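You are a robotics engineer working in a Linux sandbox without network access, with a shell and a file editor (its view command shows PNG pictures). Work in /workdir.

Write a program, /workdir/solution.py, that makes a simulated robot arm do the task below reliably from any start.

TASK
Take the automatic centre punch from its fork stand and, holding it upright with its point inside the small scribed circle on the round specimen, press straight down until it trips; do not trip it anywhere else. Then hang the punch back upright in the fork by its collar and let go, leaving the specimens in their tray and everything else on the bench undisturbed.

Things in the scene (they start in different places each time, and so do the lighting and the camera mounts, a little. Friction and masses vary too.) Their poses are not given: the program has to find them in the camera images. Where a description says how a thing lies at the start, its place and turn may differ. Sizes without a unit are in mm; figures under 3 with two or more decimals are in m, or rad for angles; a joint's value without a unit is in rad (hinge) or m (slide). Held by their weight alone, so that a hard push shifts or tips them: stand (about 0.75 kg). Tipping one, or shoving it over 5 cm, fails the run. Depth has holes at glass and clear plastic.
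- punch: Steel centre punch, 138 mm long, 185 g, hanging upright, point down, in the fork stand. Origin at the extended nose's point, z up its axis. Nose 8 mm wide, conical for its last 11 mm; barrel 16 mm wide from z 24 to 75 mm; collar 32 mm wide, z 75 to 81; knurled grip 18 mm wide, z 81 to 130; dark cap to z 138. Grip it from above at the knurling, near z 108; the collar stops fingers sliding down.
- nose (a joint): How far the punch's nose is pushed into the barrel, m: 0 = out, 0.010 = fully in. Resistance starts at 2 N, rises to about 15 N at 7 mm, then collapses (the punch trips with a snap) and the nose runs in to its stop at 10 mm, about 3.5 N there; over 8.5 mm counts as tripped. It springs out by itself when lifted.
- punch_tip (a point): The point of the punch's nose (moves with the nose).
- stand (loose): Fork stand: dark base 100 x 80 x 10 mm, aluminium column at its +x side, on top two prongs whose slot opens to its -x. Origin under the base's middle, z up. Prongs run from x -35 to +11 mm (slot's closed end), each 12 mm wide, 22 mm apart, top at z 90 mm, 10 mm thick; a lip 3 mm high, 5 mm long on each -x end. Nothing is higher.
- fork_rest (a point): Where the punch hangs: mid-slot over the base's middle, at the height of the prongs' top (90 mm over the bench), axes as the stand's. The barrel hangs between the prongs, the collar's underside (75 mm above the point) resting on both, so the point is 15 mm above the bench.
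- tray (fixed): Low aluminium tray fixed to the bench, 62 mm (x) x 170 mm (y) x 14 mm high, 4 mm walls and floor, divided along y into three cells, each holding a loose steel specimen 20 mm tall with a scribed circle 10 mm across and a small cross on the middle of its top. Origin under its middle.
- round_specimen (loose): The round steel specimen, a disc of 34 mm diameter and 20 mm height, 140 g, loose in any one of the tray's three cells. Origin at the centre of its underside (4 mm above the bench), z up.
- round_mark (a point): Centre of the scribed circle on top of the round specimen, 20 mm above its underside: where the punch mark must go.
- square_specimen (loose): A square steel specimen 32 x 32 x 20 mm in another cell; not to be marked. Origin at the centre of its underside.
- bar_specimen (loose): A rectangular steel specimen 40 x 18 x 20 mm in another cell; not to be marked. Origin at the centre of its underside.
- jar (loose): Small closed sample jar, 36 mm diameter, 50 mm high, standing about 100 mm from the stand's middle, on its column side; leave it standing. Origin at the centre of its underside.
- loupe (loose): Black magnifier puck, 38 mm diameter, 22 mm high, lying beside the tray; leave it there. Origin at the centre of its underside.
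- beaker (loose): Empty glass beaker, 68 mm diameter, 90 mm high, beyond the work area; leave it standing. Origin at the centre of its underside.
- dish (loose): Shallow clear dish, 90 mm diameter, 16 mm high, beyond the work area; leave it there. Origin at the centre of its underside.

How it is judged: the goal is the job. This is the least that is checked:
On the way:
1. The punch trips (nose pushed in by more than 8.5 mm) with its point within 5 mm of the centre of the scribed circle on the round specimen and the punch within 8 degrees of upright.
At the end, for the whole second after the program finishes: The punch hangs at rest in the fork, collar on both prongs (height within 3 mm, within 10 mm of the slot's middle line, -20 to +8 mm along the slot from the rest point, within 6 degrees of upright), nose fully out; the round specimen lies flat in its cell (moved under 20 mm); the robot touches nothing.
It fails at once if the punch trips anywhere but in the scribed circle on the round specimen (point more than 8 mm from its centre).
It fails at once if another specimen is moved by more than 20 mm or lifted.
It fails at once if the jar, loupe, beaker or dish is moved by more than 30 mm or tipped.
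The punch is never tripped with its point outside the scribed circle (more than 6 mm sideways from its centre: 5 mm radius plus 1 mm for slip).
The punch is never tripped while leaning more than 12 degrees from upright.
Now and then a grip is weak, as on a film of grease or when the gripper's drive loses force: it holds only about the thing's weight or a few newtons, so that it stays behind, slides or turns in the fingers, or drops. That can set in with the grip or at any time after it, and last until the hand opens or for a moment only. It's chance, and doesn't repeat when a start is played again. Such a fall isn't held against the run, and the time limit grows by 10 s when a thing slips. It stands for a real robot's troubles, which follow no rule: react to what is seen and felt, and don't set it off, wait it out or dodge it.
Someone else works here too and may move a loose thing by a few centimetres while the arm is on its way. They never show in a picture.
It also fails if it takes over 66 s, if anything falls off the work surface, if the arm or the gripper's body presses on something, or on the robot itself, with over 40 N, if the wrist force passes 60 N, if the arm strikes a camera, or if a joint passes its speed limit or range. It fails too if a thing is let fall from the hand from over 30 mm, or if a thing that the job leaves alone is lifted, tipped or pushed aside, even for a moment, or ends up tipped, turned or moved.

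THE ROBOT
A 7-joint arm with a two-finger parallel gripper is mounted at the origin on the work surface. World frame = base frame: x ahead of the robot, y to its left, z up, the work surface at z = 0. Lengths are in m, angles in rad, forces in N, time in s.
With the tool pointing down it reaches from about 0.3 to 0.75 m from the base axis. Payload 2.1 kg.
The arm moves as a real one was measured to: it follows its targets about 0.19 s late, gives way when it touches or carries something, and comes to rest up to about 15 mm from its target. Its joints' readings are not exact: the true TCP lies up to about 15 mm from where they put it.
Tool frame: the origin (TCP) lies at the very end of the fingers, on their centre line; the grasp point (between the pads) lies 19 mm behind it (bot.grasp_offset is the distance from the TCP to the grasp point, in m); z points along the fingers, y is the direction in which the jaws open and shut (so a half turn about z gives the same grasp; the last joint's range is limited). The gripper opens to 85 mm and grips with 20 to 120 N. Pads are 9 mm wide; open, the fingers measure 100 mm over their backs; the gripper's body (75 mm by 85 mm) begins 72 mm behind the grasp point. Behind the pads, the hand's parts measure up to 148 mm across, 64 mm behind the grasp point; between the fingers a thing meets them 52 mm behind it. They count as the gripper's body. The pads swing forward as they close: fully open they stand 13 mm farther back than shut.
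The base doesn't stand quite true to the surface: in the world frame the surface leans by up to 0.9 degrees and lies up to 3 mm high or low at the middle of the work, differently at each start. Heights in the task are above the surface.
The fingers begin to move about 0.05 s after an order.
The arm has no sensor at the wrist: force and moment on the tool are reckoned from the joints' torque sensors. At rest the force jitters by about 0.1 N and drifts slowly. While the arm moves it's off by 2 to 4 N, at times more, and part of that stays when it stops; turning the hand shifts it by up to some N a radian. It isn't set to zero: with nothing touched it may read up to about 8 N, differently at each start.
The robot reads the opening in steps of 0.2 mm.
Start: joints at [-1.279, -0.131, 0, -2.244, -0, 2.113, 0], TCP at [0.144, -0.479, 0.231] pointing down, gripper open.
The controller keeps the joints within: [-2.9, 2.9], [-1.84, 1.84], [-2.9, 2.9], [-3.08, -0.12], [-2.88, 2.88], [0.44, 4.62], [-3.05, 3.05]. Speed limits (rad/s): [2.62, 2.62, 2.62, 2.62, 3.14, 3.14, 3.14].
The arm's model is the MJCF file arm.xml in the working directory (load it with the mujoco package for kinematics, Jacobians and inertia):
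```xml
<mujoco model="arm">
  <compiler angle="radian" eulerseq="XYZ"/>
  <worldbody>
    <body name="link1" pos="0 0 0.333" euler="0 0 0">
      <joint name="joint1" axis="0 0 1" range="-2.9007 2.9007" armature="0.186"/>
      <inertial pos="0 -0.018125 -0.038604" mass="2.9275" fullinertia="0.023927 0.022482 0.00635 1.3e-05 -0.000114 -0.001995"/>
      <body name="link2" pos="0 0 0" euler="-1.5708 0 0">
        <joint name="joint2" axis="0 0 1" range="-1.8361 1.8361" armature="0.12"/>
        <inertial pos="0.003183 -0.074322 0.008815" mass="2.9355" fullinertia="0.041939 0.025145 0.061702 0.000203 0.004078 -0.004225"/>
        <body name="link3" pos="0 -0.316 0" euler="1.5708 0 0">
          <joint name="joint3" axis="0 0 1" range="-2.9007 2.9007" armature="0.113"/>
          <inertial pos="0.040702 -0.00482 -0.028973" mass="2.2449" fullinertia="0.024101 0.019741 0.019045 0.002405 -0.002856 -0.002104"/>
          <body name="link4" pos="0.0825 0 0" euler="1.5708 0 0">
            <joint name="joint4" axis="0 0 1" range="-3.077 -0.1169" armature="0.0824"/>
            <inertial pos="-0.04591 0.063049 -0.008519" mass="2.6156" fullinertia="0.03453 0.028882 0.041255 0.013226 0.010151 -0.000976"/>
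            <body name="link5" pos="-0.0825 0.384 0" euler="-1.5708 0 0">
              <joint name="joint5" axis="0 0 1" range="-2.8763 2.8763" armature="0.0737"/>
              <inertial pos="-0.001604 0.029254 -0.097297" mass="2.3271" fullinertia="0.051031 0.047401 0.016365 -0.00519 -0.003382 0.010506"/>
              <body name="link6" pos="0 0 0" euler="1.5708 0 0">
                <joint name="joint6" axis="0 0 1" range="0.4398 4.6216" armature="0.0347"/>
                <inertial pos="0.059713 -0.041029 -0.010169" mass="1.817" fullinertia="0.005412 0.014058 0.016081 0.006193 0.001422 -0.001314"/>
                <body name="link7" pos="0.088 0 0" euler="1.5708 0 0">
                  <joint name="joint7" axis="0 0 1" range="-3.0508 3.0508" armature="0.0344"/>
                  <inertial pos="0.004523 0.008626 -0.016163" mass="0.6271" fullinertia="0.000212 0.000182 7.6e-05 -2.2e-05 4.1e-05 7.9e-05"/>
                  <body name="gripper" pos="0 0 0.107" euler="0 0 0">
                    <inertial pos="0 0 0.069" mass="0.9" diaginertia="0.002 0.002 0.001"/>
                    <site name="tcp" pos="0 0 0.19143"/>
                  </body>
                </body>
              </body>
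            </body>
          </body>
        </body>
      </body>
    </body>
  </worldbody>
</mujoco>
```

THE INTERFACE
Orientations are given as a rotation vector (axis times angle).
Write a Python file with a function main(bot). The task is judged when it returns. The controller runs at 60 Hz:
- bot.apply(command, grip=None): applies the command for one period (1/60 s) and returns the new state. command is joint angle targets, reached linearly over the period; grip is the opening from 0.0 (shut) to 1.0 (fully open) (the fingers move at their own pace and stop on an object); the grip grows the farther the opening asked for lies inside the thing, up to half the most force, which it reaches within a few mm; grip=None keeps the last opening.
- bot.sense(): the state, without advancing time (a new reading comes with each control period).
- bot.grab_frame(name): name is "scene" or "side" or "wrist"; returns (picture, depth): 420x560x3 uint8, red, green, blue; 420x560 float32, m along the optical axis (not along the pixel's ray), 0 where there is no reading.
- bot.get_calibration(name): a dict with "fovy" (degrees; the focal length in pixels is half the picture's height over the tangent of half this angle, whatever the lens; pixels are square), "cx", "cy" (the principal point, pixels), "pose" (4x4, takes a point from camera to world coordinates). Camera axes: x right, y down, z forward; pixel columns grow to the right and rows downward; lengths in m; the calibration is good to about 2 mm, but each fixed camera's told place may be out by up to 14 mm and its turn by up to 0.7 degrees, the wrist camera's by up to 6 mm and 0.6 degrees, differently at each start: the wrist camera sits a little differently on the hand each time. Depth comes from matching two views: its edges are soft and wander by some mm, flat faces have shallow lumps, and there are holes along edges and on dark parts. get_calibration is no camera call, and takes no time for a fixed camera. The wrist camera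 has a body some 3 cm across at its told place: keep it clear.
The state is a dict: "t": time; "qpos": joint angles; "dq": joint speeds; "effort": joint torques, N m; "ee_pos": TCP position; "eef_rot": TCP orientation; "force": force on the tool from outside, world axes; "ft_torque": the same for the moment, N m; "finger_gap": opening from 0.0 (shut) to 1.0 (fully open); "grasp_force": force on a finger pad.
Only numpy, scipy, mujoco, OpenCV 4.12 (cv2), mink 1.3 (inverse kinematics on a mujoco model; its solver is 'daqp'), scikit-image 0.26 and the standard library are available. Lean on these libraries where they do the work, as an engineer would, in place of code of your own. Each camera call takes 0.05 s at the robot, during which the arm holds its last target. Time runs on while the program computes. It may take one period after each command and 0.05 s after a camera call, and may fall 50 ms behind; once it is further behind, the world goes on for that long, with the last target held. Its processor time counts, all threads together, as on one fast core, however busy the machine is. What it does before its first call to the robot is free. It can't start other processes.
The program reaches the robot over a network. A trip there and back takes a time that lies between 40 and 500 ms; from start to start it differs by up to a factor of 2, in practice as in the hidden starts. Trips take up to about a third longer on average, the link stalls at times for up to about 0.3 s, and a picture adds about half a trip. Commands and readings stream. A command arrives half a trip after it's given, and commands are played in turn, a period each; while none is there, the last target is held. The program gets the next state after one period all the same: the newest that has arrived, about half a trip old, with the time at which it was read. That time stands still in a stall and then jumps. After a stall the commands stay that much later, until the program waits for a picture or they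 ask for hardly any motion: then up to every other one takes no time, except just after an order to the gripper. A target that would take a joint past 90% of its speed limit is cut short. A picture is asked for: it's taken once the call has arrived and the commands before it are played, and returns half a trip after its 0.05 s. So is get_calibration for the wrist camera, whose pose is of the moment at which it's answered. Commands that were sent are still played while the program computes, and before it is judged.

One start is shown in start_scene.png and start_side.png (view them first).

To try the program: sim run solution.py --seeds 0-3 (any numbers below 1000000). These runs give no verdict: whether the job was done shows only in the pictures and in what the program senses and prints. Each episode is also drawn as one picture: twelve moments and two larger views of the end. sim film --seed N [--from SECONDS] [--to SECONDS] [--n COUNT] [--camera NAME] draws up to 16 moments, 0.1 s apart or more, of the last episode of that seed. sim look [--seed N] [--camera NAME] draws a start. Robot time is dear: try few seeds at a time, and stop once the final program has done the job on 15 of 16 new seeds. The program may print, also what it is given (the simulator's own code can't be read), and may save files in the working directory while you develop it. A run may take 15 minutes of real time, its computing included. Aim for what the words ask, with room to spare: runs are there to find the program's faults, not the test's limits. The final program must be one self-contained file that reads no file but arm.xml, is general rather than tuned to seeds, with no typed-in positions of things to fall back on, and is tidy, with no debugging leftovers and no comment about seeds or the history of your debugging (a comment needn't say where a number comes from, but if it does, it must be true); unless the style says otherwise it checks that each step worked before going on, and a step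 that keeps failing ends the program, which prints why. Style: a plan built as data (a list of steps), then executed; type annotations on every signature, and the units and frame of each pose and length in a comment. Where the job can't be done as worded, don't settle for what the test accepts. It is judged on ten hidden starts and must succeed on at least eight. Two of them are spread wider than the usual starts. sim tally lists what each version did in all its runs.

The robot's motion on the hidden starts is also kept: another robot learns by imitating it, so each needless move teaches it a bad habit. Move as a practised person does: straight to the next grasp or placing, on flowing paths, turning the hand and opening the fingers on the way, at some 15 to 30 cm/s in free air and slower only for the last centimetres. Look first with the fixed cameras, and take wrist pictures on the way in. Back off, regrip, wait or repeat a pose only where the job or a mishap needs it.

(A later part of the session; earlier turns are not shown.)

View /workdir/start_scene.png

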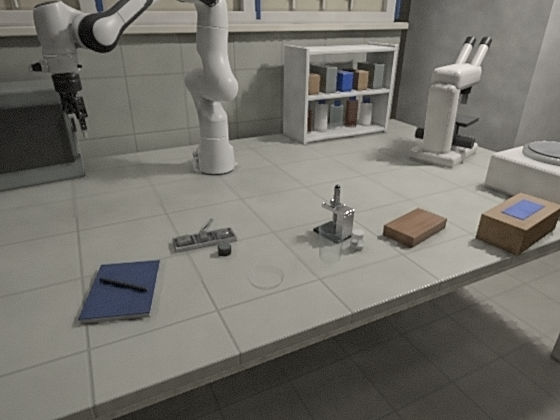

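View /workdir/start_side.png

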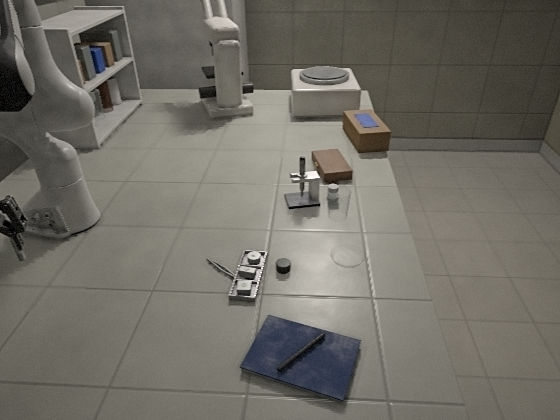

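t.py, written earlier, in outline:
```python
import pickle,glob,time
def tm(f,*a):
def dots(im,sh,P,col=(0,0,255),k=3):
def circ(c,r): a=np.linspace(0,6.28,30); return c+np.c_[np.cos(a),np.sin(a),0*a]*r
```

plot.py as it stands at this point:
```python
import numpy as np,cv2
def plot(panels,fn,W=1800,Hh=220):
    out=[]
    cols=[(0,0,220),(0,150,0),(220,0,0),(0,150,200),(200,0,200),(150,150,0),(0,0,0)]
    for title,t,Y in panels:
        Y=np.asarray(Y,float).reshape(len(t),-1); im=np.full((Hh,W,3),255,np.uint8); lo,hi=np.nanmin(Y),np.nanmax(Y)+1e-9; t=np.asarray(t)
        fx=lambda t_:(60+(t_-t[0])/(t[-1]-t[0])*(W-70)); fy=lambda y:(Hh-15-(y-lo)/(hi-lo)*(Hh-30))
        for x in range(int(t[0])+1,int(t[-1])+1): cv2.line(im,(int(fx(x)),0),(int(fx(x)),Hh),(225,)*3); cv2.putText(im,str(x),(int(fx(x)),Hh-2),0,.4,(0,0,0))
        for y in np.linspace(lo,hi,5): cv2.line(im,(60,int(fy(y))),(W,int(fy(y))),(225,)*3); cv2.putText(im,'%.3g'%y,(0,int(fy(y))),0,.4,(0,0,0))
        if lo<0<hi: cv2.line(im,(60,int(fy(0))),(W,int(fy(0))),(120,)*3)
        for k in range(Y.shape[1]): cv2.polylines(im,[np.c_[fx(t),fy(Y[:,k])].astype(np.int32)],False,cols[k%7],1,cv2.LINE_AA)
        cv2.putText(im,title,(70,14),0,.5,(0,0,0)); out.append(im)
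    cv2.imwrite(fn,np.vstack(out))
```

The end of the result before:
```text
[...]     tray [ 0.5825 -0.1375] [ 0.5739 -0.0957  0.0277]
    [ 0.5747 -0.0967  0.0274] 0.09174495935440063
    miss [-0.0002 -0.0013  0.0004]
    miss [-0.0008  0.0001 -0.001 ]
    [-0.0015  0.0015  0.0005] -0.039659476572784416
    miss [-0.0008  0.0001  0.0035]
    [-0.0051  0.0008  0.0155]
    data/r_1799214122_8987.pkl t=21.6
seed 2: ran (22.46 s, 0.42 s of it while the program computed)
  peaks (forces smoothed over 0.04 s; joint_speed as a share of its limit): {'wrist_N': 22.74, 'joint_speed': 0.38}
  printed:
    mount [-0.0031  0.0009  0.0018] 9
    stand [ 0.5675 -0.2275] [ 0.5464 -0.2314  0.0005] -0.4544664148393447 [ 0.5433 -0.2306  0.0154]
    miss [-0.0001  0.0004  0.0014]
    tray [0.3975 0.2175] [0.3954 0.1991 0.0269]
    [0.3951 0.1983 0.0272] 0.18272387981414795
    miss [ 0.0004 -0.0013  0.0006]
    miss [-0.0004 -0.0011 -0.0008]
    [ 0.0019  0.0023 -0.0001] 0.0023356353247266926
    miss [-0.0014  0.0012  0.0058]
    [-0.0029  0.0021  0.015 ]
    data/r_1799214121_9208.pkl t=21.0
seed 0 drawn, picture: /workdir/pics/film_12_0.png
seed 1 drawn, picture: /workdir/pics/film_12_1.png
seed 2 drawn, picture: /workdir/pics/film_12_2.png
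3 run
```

```bash
cd /workdir; cat > show.py <<'E'
import pickle,sys,glob
from t import *
from plot import plot
def load(k): return pickle.load(open(sorted(glob.glob('data/r_*%s*'%k))[-1],'rb'))
def curves(k):
    log,pics,cal=load(k); t=np.array([l[2]['t'] for l in log]); G=np.array([l[3][:3,3] for l in log]); p=np.array([l[2]['ee_pos'] for l in log])
    E=[]
    for i in range(len(log)):
        w=G[max(0,i-16):i+1]; e=p[i]-w; E.append(e[np.argmin(np.linalg.norm(e,axis=1))])
    return [(k+' path err mm',t,np.array(E)*1e3),('z, goal z',t,np.c_[p[:,2],G[:,2]]*1e3),('F, push',t,[[*l[2]['force'],-l[5][2]] for l in log]),('gap mm, grasp N',t,[[l[2]['finger_gap']*85,l[2]['grasp_force']] for l in log]),('trim',t,[l[4] for l in log])]
if __name__=='__main__':
    plot(sum([curves(k) for k in sys.argv[1:]],[]),'pics/a.png',1800,190)
    rows=[]
    for k in sys.argv[1:]:
        ims=[p[1][0][...,::-1] for p in load(k)[1] if p[0]=='wrist'][1:]
        ims=[cv2.resize(i[90:380,130:440],None,fx=1.25,fy=1.25) for i in ims]
        while len(ims)%5: ims.append(ims[0]*0)
        rows+=[np.hstack(ims[i:i+5]) for i in range(0,len(ims),5)]
    cv2.imwrite('pics/b.png',np.vstack(rows))
E
python show.py 7702 8987 9208; cp pics/b.png pics/c.png; python show.py 8987 9208
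```

View /workdir/pics/a.png

View /workdir/pics/c.png

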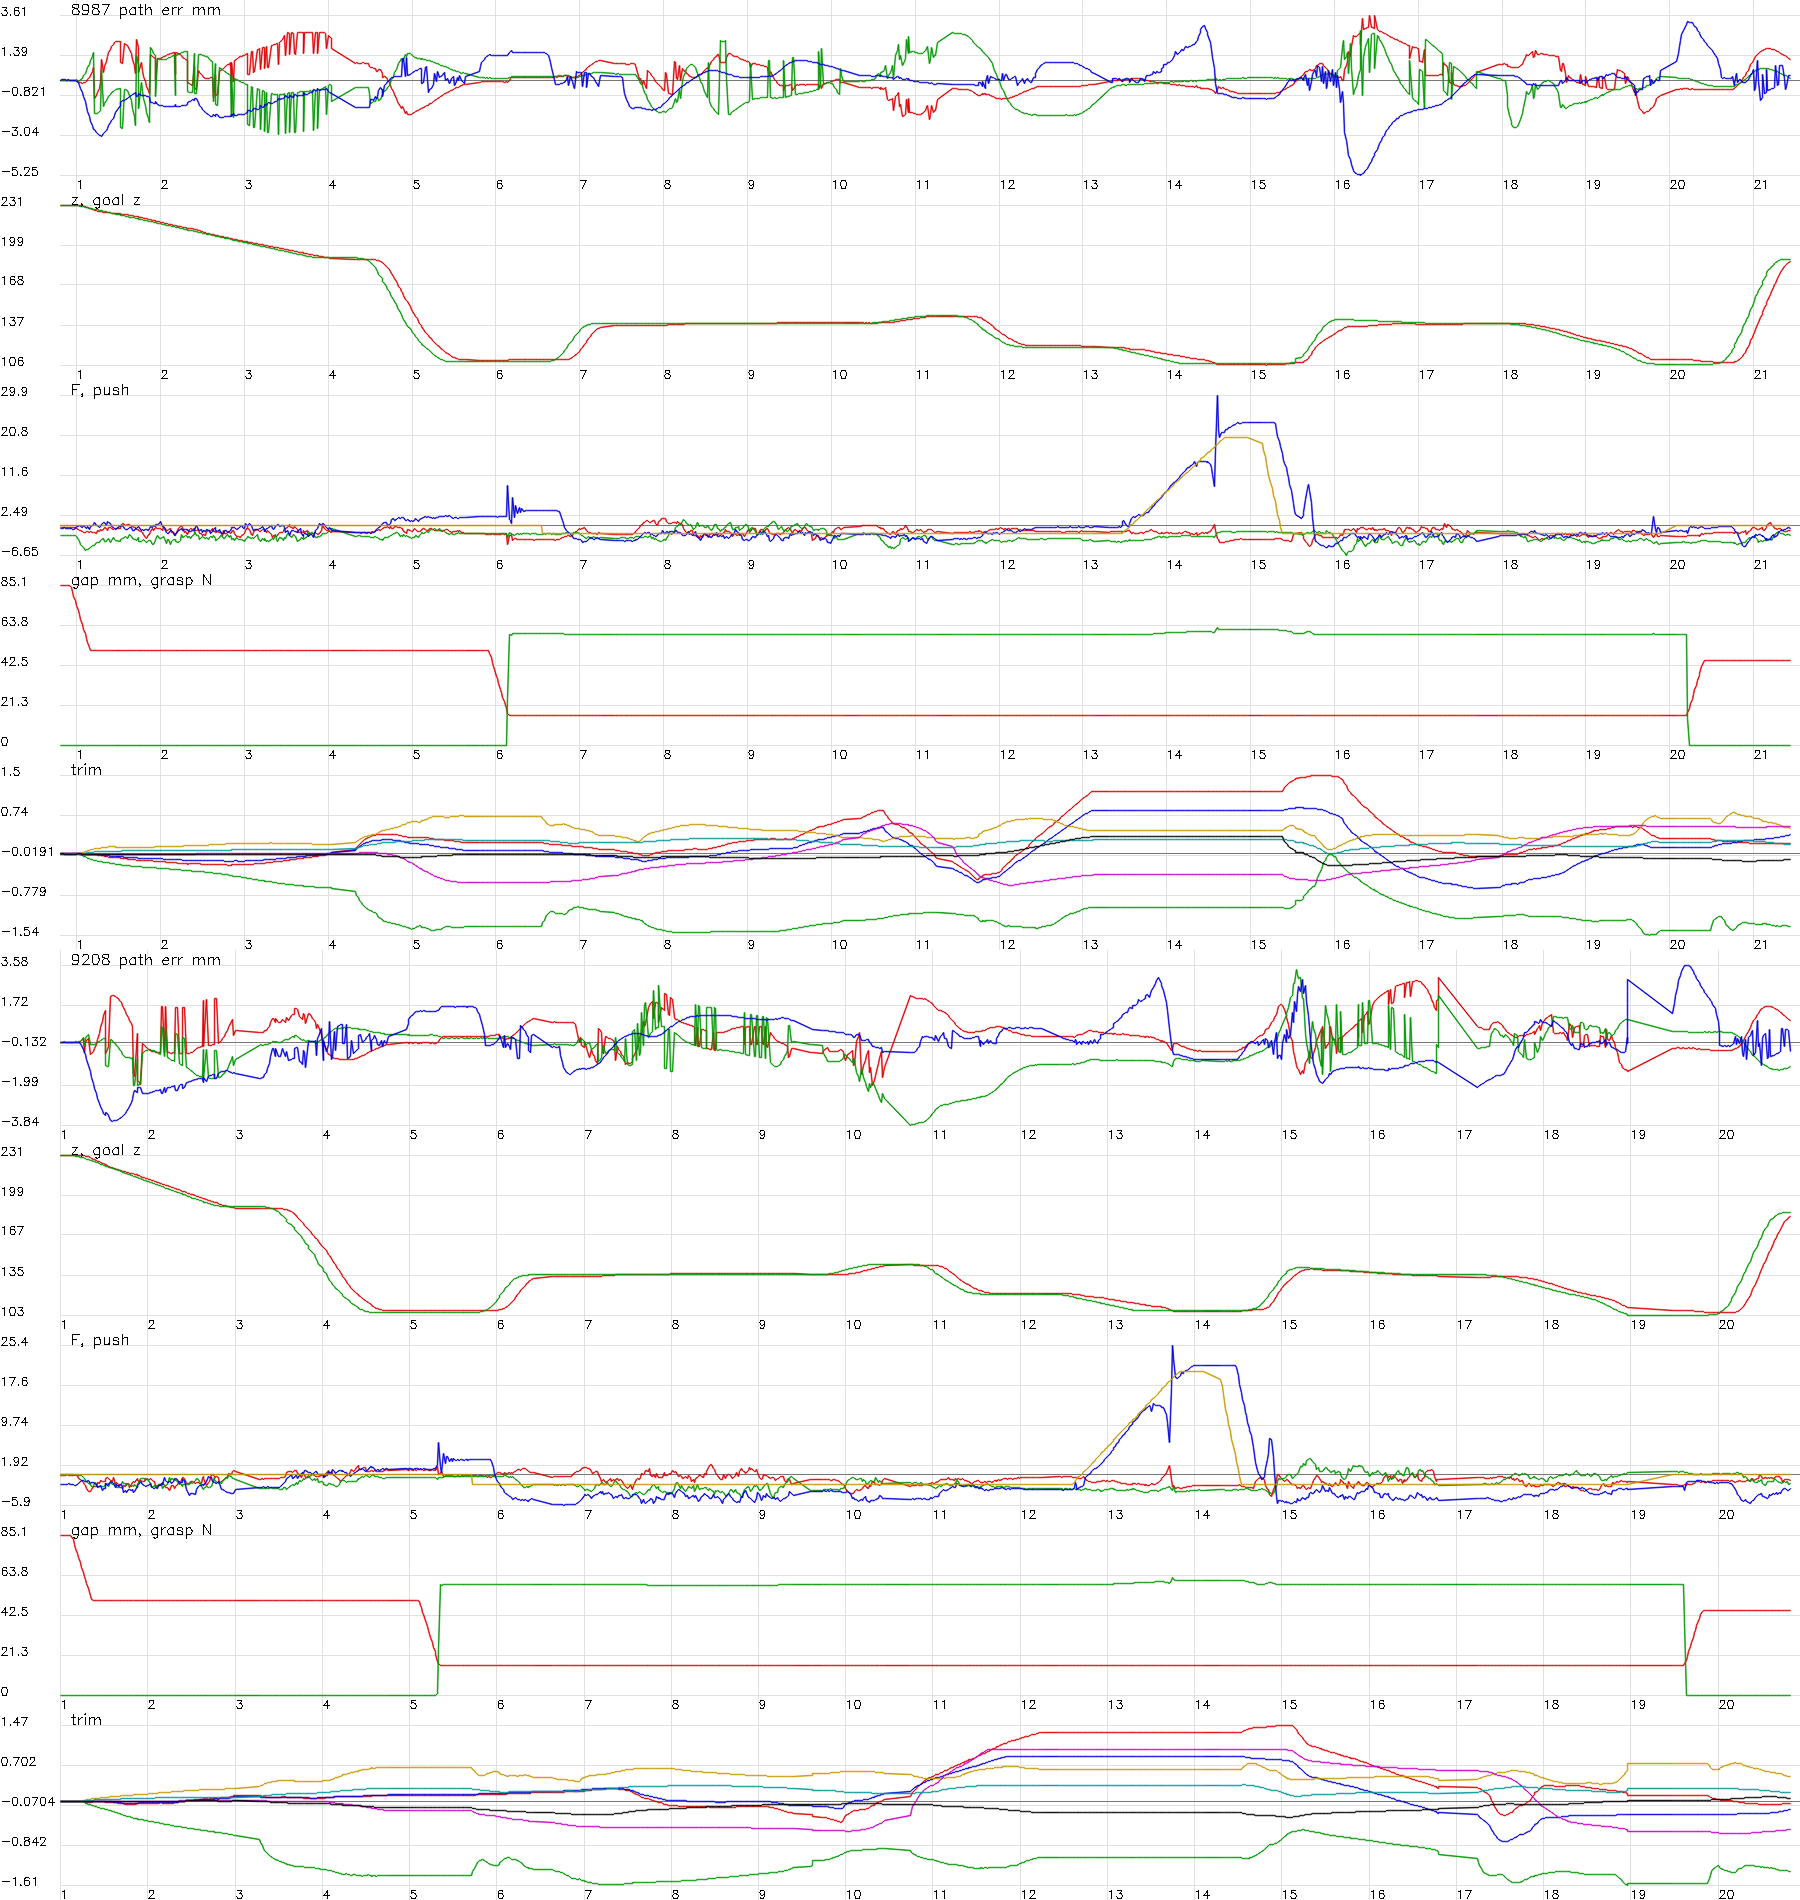

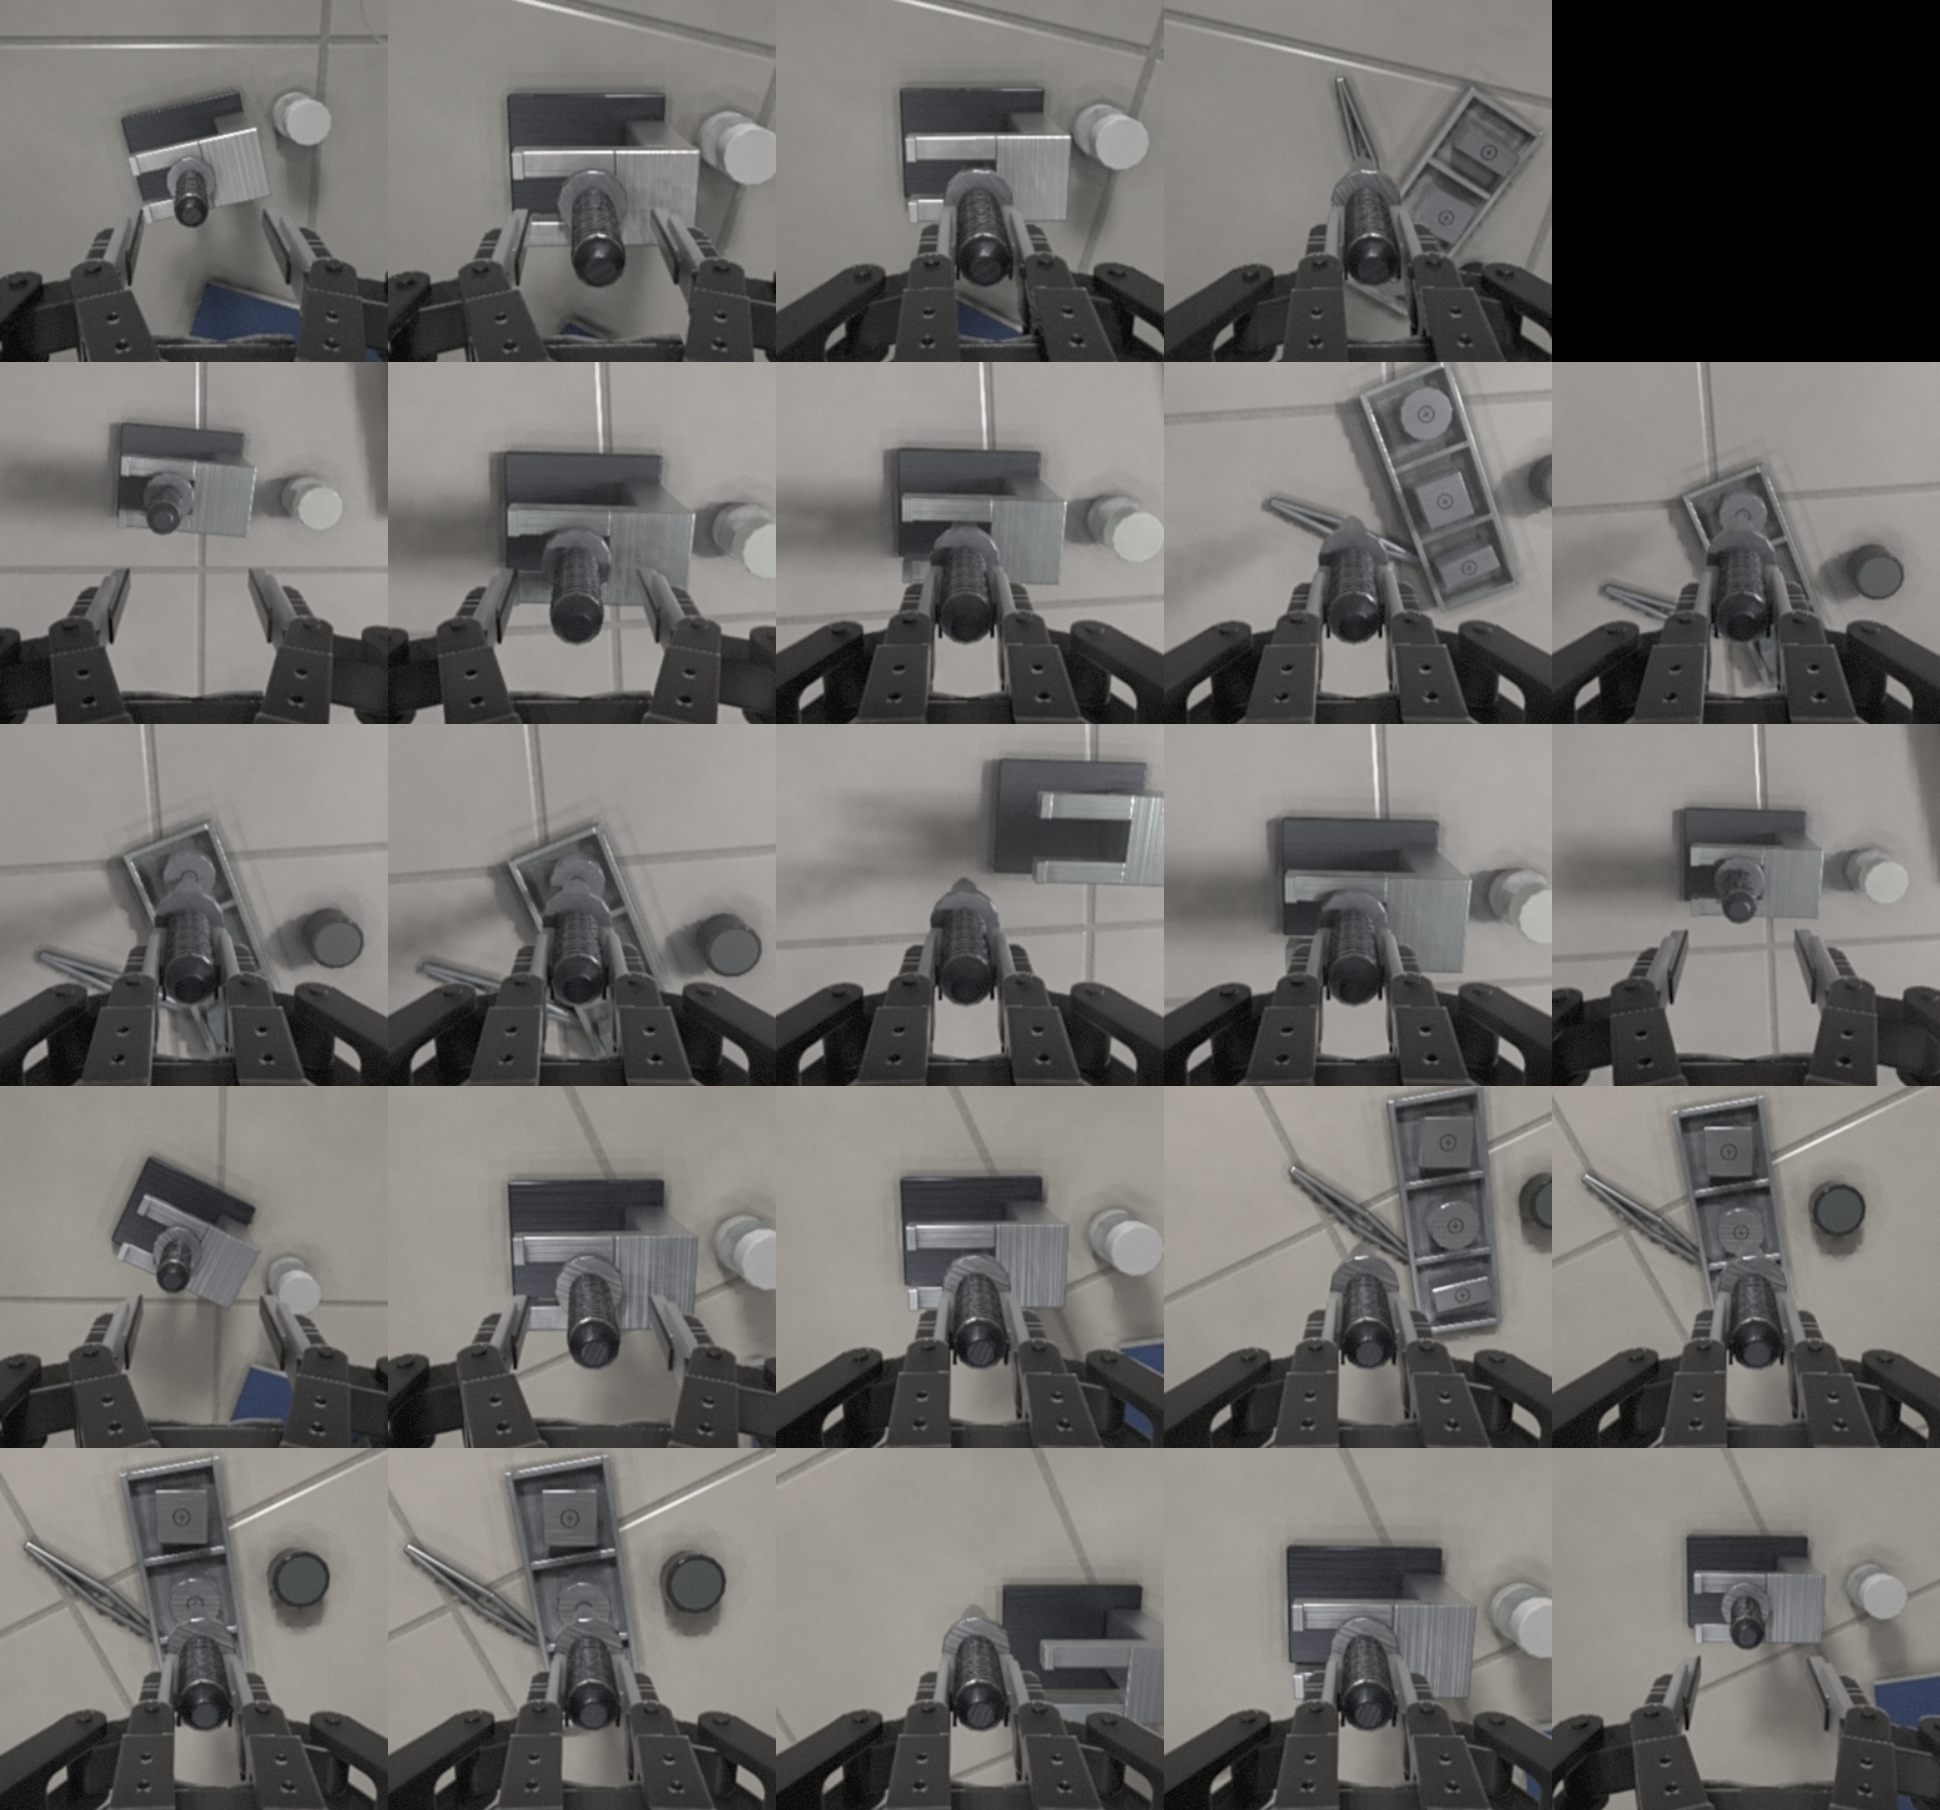

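```bash
cd /workdir; cat > fr.py <<'E'
from show import *
m=mujoco.MjModel.from_xml_path('arm.xml'); m.opt.gravity[:]=0; d=mujoco.MjData(m)
from scipy.signal import savgol_filter as sg
np.set_printoptions(precision=2)
pan=[]
for k in sys.argv[1:]:
    log,pics,cal=load(k); cuts=sorted(set([p[3] for p in pics]+[len(log)])); RR=[];VV=[];TT=[];dls=[]
    for a,e in zip(cuts[:-1],cuts[1:]):
        L=log[a:e]
        if len(L)<45 or max(abs(l[2]['force'][2]) for l in L)>12: continue
        ts=np.array([l[2]['t'] for l in L]); Q=np.array([l[0] for l in L]); q=np.array([l[2]['qpos'] for l in L]); dq=np.array([l[2]['dq'] for l in L]); G=np.array([l[6] for l in L])
        off=np.median(ts-np.arange(len(L))/60); tt=np.arange(len(L))/60+off; tu,iu=np.unique(ts,return_index=True)
        I=lambda t,x,Y:np.array([np.interp(t,x,y) for y in Y.T]).T
        q=I(tt,tu,q[iu]); dq=I(tt,tu,dq[iu]); ddq=sg(dq,9,2,deriv=1,delta=1/60,axis=0)
        dl=min(np.arange(.03,.5,.004),key=lambda x:np.abs(I(tt-x,tt,G)-q).sum()); dls.append(dl); Q=I(tt-dl,tt,Q)
        for i in range(12,len(L)):
            d.qpos[:]=q[i]; d.qvel[:]=dq[i]; mujoco.mj_forward(m,d); t=np.zeros(7); mujoco.mj_mulM(m,d,t,ddq[i]); J=np.zeros((6,7)); mujoco.mj_jacBody(m,d,J[:3],J[3:],m.body('gripper').id); e_=Q[i]-q[i]
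            RR.append(JOINT_SPRING*e_+J.T@(FLANGE_SPRING*(J@e_)-FLANGE_DAMPER*(J@dq[i]))-JOINT_DAMPER*dq[i]-t-d.qfrc_bias-J[:3].T@L[i][5]); VV.append(dq[i])
    RR=np.array(RR);VV=np.array(VV); print(k,np.array(dls))
    P=np.array([np.median(RR[(VV[:,j]>.008)&(VV[:,j]<.15),j]) for j in range(7)]); N=np.array([np.median(RR[(VV[:,j]<-.008)&(VV[:,j]>-.15),j]) for j in range(7)])
    print(' fc',(P-N)/2,' b',(P+N)/2)
    row=[]
    for j in range(7):
        im=np.full((260,260,3),255,np.uint8); cv2.line(im,(130,0),(130,260),(200,)*3); cv2.rectangle(im,(0,0),(260,260),(0,)*3)
        for y in(-2,-1,0,1,2): cv2.line(im,(0,130-50*y),(260,130-50*y),(200,)*3)
        for v,r in zip(VV[:,j],RR[:,j]): cv2.circle(im,(int(130+v*400),int(130-r*50)),1,(200,0,0),-1)
        row.append(im)
    pan.append(np.hstack(row))
cv2.imwrite('pics/a.png',np.vstack(pan))
E
python fr.py 7702 8987 9208
cat > v6.py <<'E'
from show import *
rows=[]
for k,ids in (('7702',(3,4,4,4)),('8987',(3,4,5,8)),('9208',(3,4,5,8))):
    P=[p for p in load(k)[1] if p[0]=='wrist']; r=[];r2=[]
    for i in ids:
        im,dep=P[i][1]; h=cv2.applyColorMap((np.clip((dep-.13)/.2,0,1)*255).astype(np.uint8),cv2.COLORMAP_TURBO); h[dep==0]=0
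        r+=[cv2.resize(a[195:325,248:324],None,fx=3.3,fy=3.3,interpolation=0) for a in (np.clip(im[...,::-1]*1.4,0,255).astype(np.uint8),h)]
    rows.append(np.hstack(r))
cv2.imwrite('pics/b.png',np.vstack(rows))
E
python v6.py
```

View /workdir/pics/a.png

View /workdir/pics/b.png

```text
7702 [0.13 0.14 0.16 0.14]
 fc [0.51 1.05  nan 0.81  nan 0.6  0.39]  b [ 0.01 -1.3    nan  0.49   nan  0.17 -0.05]
8987 [0.17 0.16 0.17 0.16 0.17 0.17 0.18 0.16]
 fc [0.51 0.92 0.46 0.71 0.86 0.62 0.38]  b [ 0.37 -1.3   0.34  0.53  0.    0.21 -0.04]
9208 [0.17 0.17 0.19 0.17 0.27 0.19 0.19 0.18]
 fc [0.48 0.89  nan 0.74 0.85 0.6  0.39]  b [ 0.12 -1.24   nan  0.51 -0.02  0.23 -0.05]
numpy/_core/fromnumeric.py:3860: RuntimeWarning: Mean of empty slice.
  return _methods._mean(a, axis=axis, dtype=dtype,
numpy/_core/_methods.py:144: RuntimeWarning: invalid value encountered in scalar divide
  ret = ret.dtype.type(ret / rcount)
```

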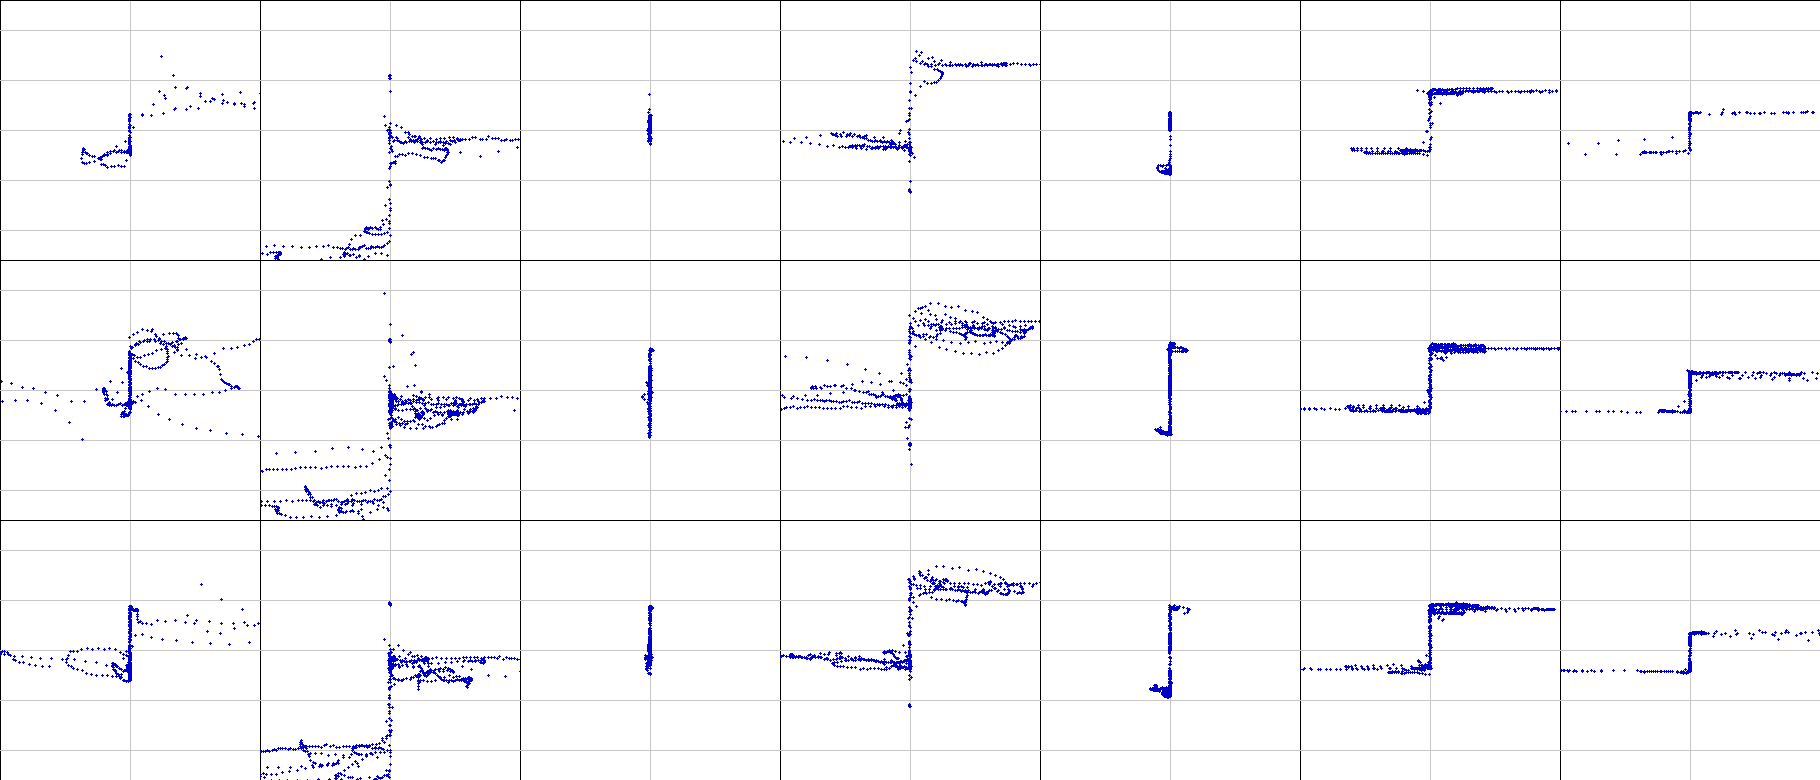

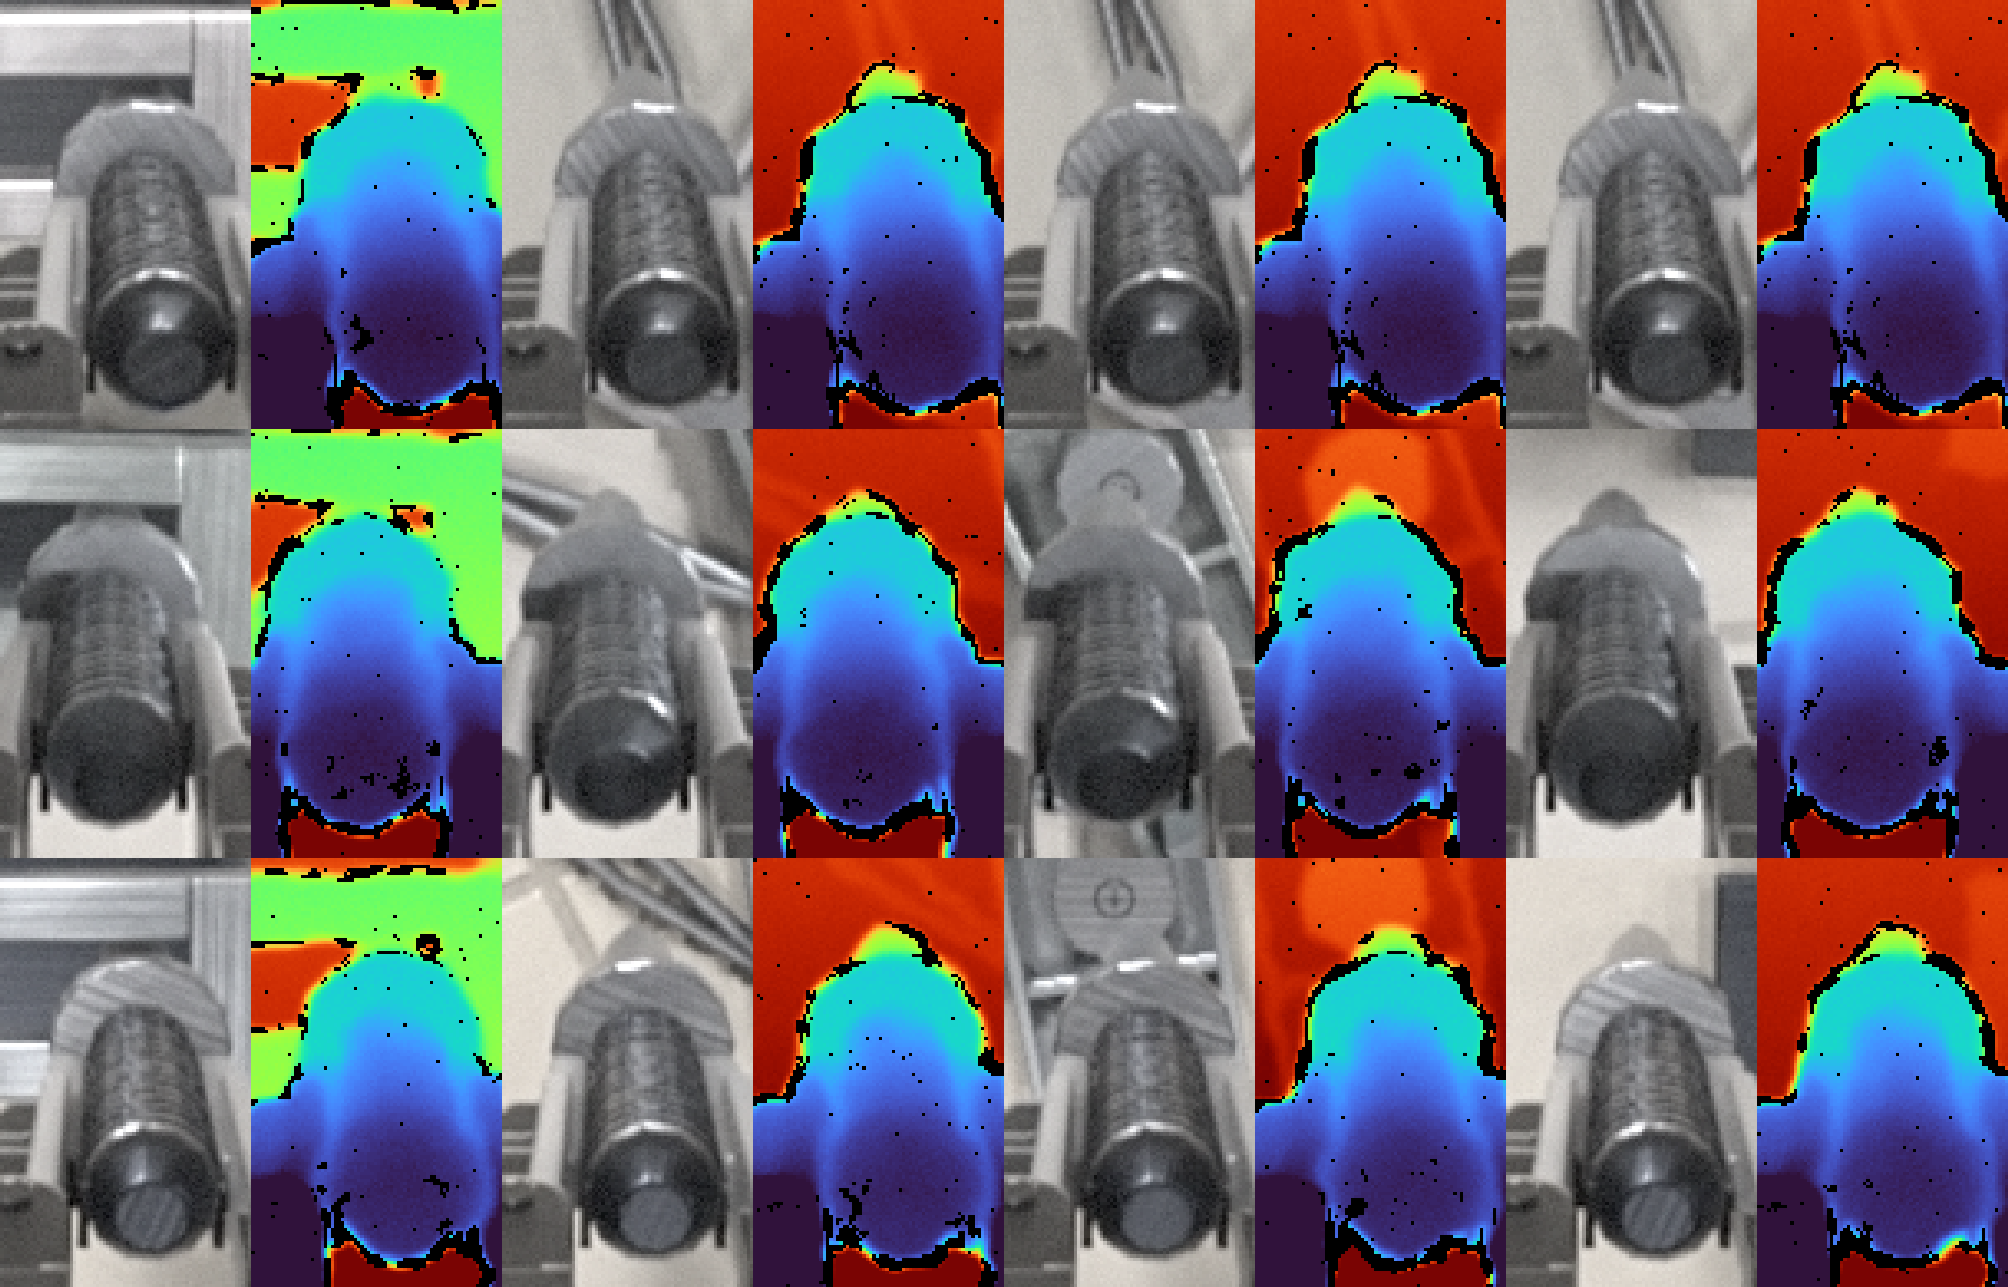

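```bash
cd /workdir; cat >> parts/c_see.py <<'E'
def in_jaws(place: Array) -> Array:
    """Pose (tool, m) of a punch between the pads from (x, z of its collar's top, pitch in rad)."""
    x, z, pitch = place
    rotation = Rotation.from_euler("y", np.pi + pitch).as_matrix()
    return pose(rotation, np.array([x, 0, z]) - COLLAR_TOP * rotation[:, 2])


def find_held_punch(shot: Shot, hand: Array, expected: Array) -> Array | None:
    """Pose (tool, m) of the punch in the hand at `hand` (world, m), sought around `expected` (tool, m)."""
    near = shot.surface() & (shot.depth < 0.33) & (shot.height > 0.03)
    points = transform(np.linalg.inv(hand), shot.points[near])
    between_pads = (np.abs(points[:, 1]) < 0.006) & (points[:, 2] > -0.06)
    past_pads = (np.abs(points[:, 1]) < 0.014) & (points[:, 2] > 0.003)
    points = points[(between_pads | past_pads) & (np.abs(points[:, 0]) < 0.1)]
    if len(points) < 150:
        return None

    def distance(place: Array, some: Array) -> Array:
        punch = in_jaws(place)
        return punch_distance((some - punch[:3, 3]) @ punch[:3, :3])

    few = points[::len(points) // 120]
    pitch = np.arctan2(-expected[0, 2], -expected[2, 2])
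    pivot = expected[:3, 3] - expected[:3, 2] * expected[0, 3] / expected[0, 2] if abs(pitch) > 0.3 else [0, 0, -0.012]
    turns, slides = box_grid(pitch + np.radians(np.arange(-24, 25, 6)), np.arange(0.008, 0.066, 0.004)).T
    trials = np.c_[pivot[0] + slides * np.sin(turns), pivot[2] + slides * np.cos(turns), turns]
    place = min(trials, key=lambda trial: np.minimum(np.abs(distance(trial, few)), 0.005).sum())
    for band, step in ((0.006, 3), (0.0025, 1)):
        close = points[::step][np.abs(distance(place, points[::step])) < band]
        if len(close) < 40:
            return None
        place = optimize.least_squares(distance, place, args=(close,), loss="cauchy", f_scale=0.0007,
                                       x_scale=[0.001, 0.001, 0.02], xtol=1e-4, max_nfev=15).x
    return in_jaws(place)


E
cat > v7.py <<'E'
from show import *
for k,e in (('7702',[-0.0022,0.0018,0.0041]),('8987',[-0.0013,-0.004,0.0032]),('9208',[-0.0031,0.0009,0.0018])):
    log,pics,cal=load(k); P=[p for p in pics if p[0]=='wrist']; mount=np.linalg.inv(T(P[0][2]))@cal['wrist']['pose']; mount[:3,3]+=e; print(k)
    for i,p in enumerate(P[:10]):
        if i<2: continue
        tcp=T(p[2]); sh=Shot(*p[1],cal['wrist'],tcp@mount,tcp[:3,3]); hand=pose(sh.level@tcp[:3,:3],tcp[:3,3])
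        if i==2:
            S=find_fork(sh,tcp[:2,3]); q=find_hanging_punch(sh,S); print('  hanging',transform(np.linalg.inv(hand),q)*1e3,np.degrees(hand[2,:2]))
        t=time.time(); H=find_held_punch(sh,hand,in_jaws([0,.008,0])); print('  ',i,H[:3,3]*1e3,'grip x %.1f'%(1e3*(H[0,3]+.108*H[0,2])),np.degrees(H[0,2]).round(1),'%.0fms'%(1e3*(time.time()-t)))
E
OMP_NUM_THREADS=1 python v7.py
```

```text
7702
  hanging [-0.5206 -1.2818 90.1028] [-0.0795  0.0249]
   2 [-1.557   0.     90.2973] grip x -0.6 0.5 32ms
   3 [-1.5256  0.     90.5458] grip x -0.9 0.4 25ms
   4 [-1.6375  0.     90.6032] grip x -1.0 0.3 24ms
8987
  hanging [-1.193   0.4693 90.2664] [ 0.1044 -0.0075]
   2 [-2.9336  0.     90.4263] grip x -1.1 1.0 29ms
   3 [-3.694   0.     90.5445] grip x -1.3 1.3 28ms
   4 [-2.2679  0.     90.5495] grip x -1.2 0.6 24ms
   5 [-3.2524  0.     90.5499] grip x -1.2 1.1 28ms
   6 [-2.3838  0.     90.5953] grip x -1.3 0.6 22ms
   7 [-3.2941  0.     90.4423] grip x -1.4 1.0 22ms
   8 [-2.3353  0.     90.5381] grip x -1.3 0.5 30ms
   9 [-3.876  0.    90.677] grip x -1.3 1.4 29ms
9208
  hanging [-0.9068 -0.7411 90.6874] [-0.0858  0.0522]
   2 [-2.8512  0.     90.7436] grip x -1.2 0.9 28ms
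   3 [-3.0826  0.     90.9347] grip x -1.2 1.0 26ms
   4 [-2.3958  0.     90.9038] grip x -1.3 0.6 24ms
   5 [-1.5284  0.     90.8887] grip x -1.3 0.1 24ms
   6 [-1.3729  0.     90.8662] grip x -1.2 0.1 27ms
   7 [-1.6886  0.     90.7403] grip x -1.1 0.3 25ms
   8 [-3.1659  0.     90.9363] grip x -1.4 0.9 27ms
   9 [-2.3154  0.     90.9307] grip x -1.3 0.6 32ms
```

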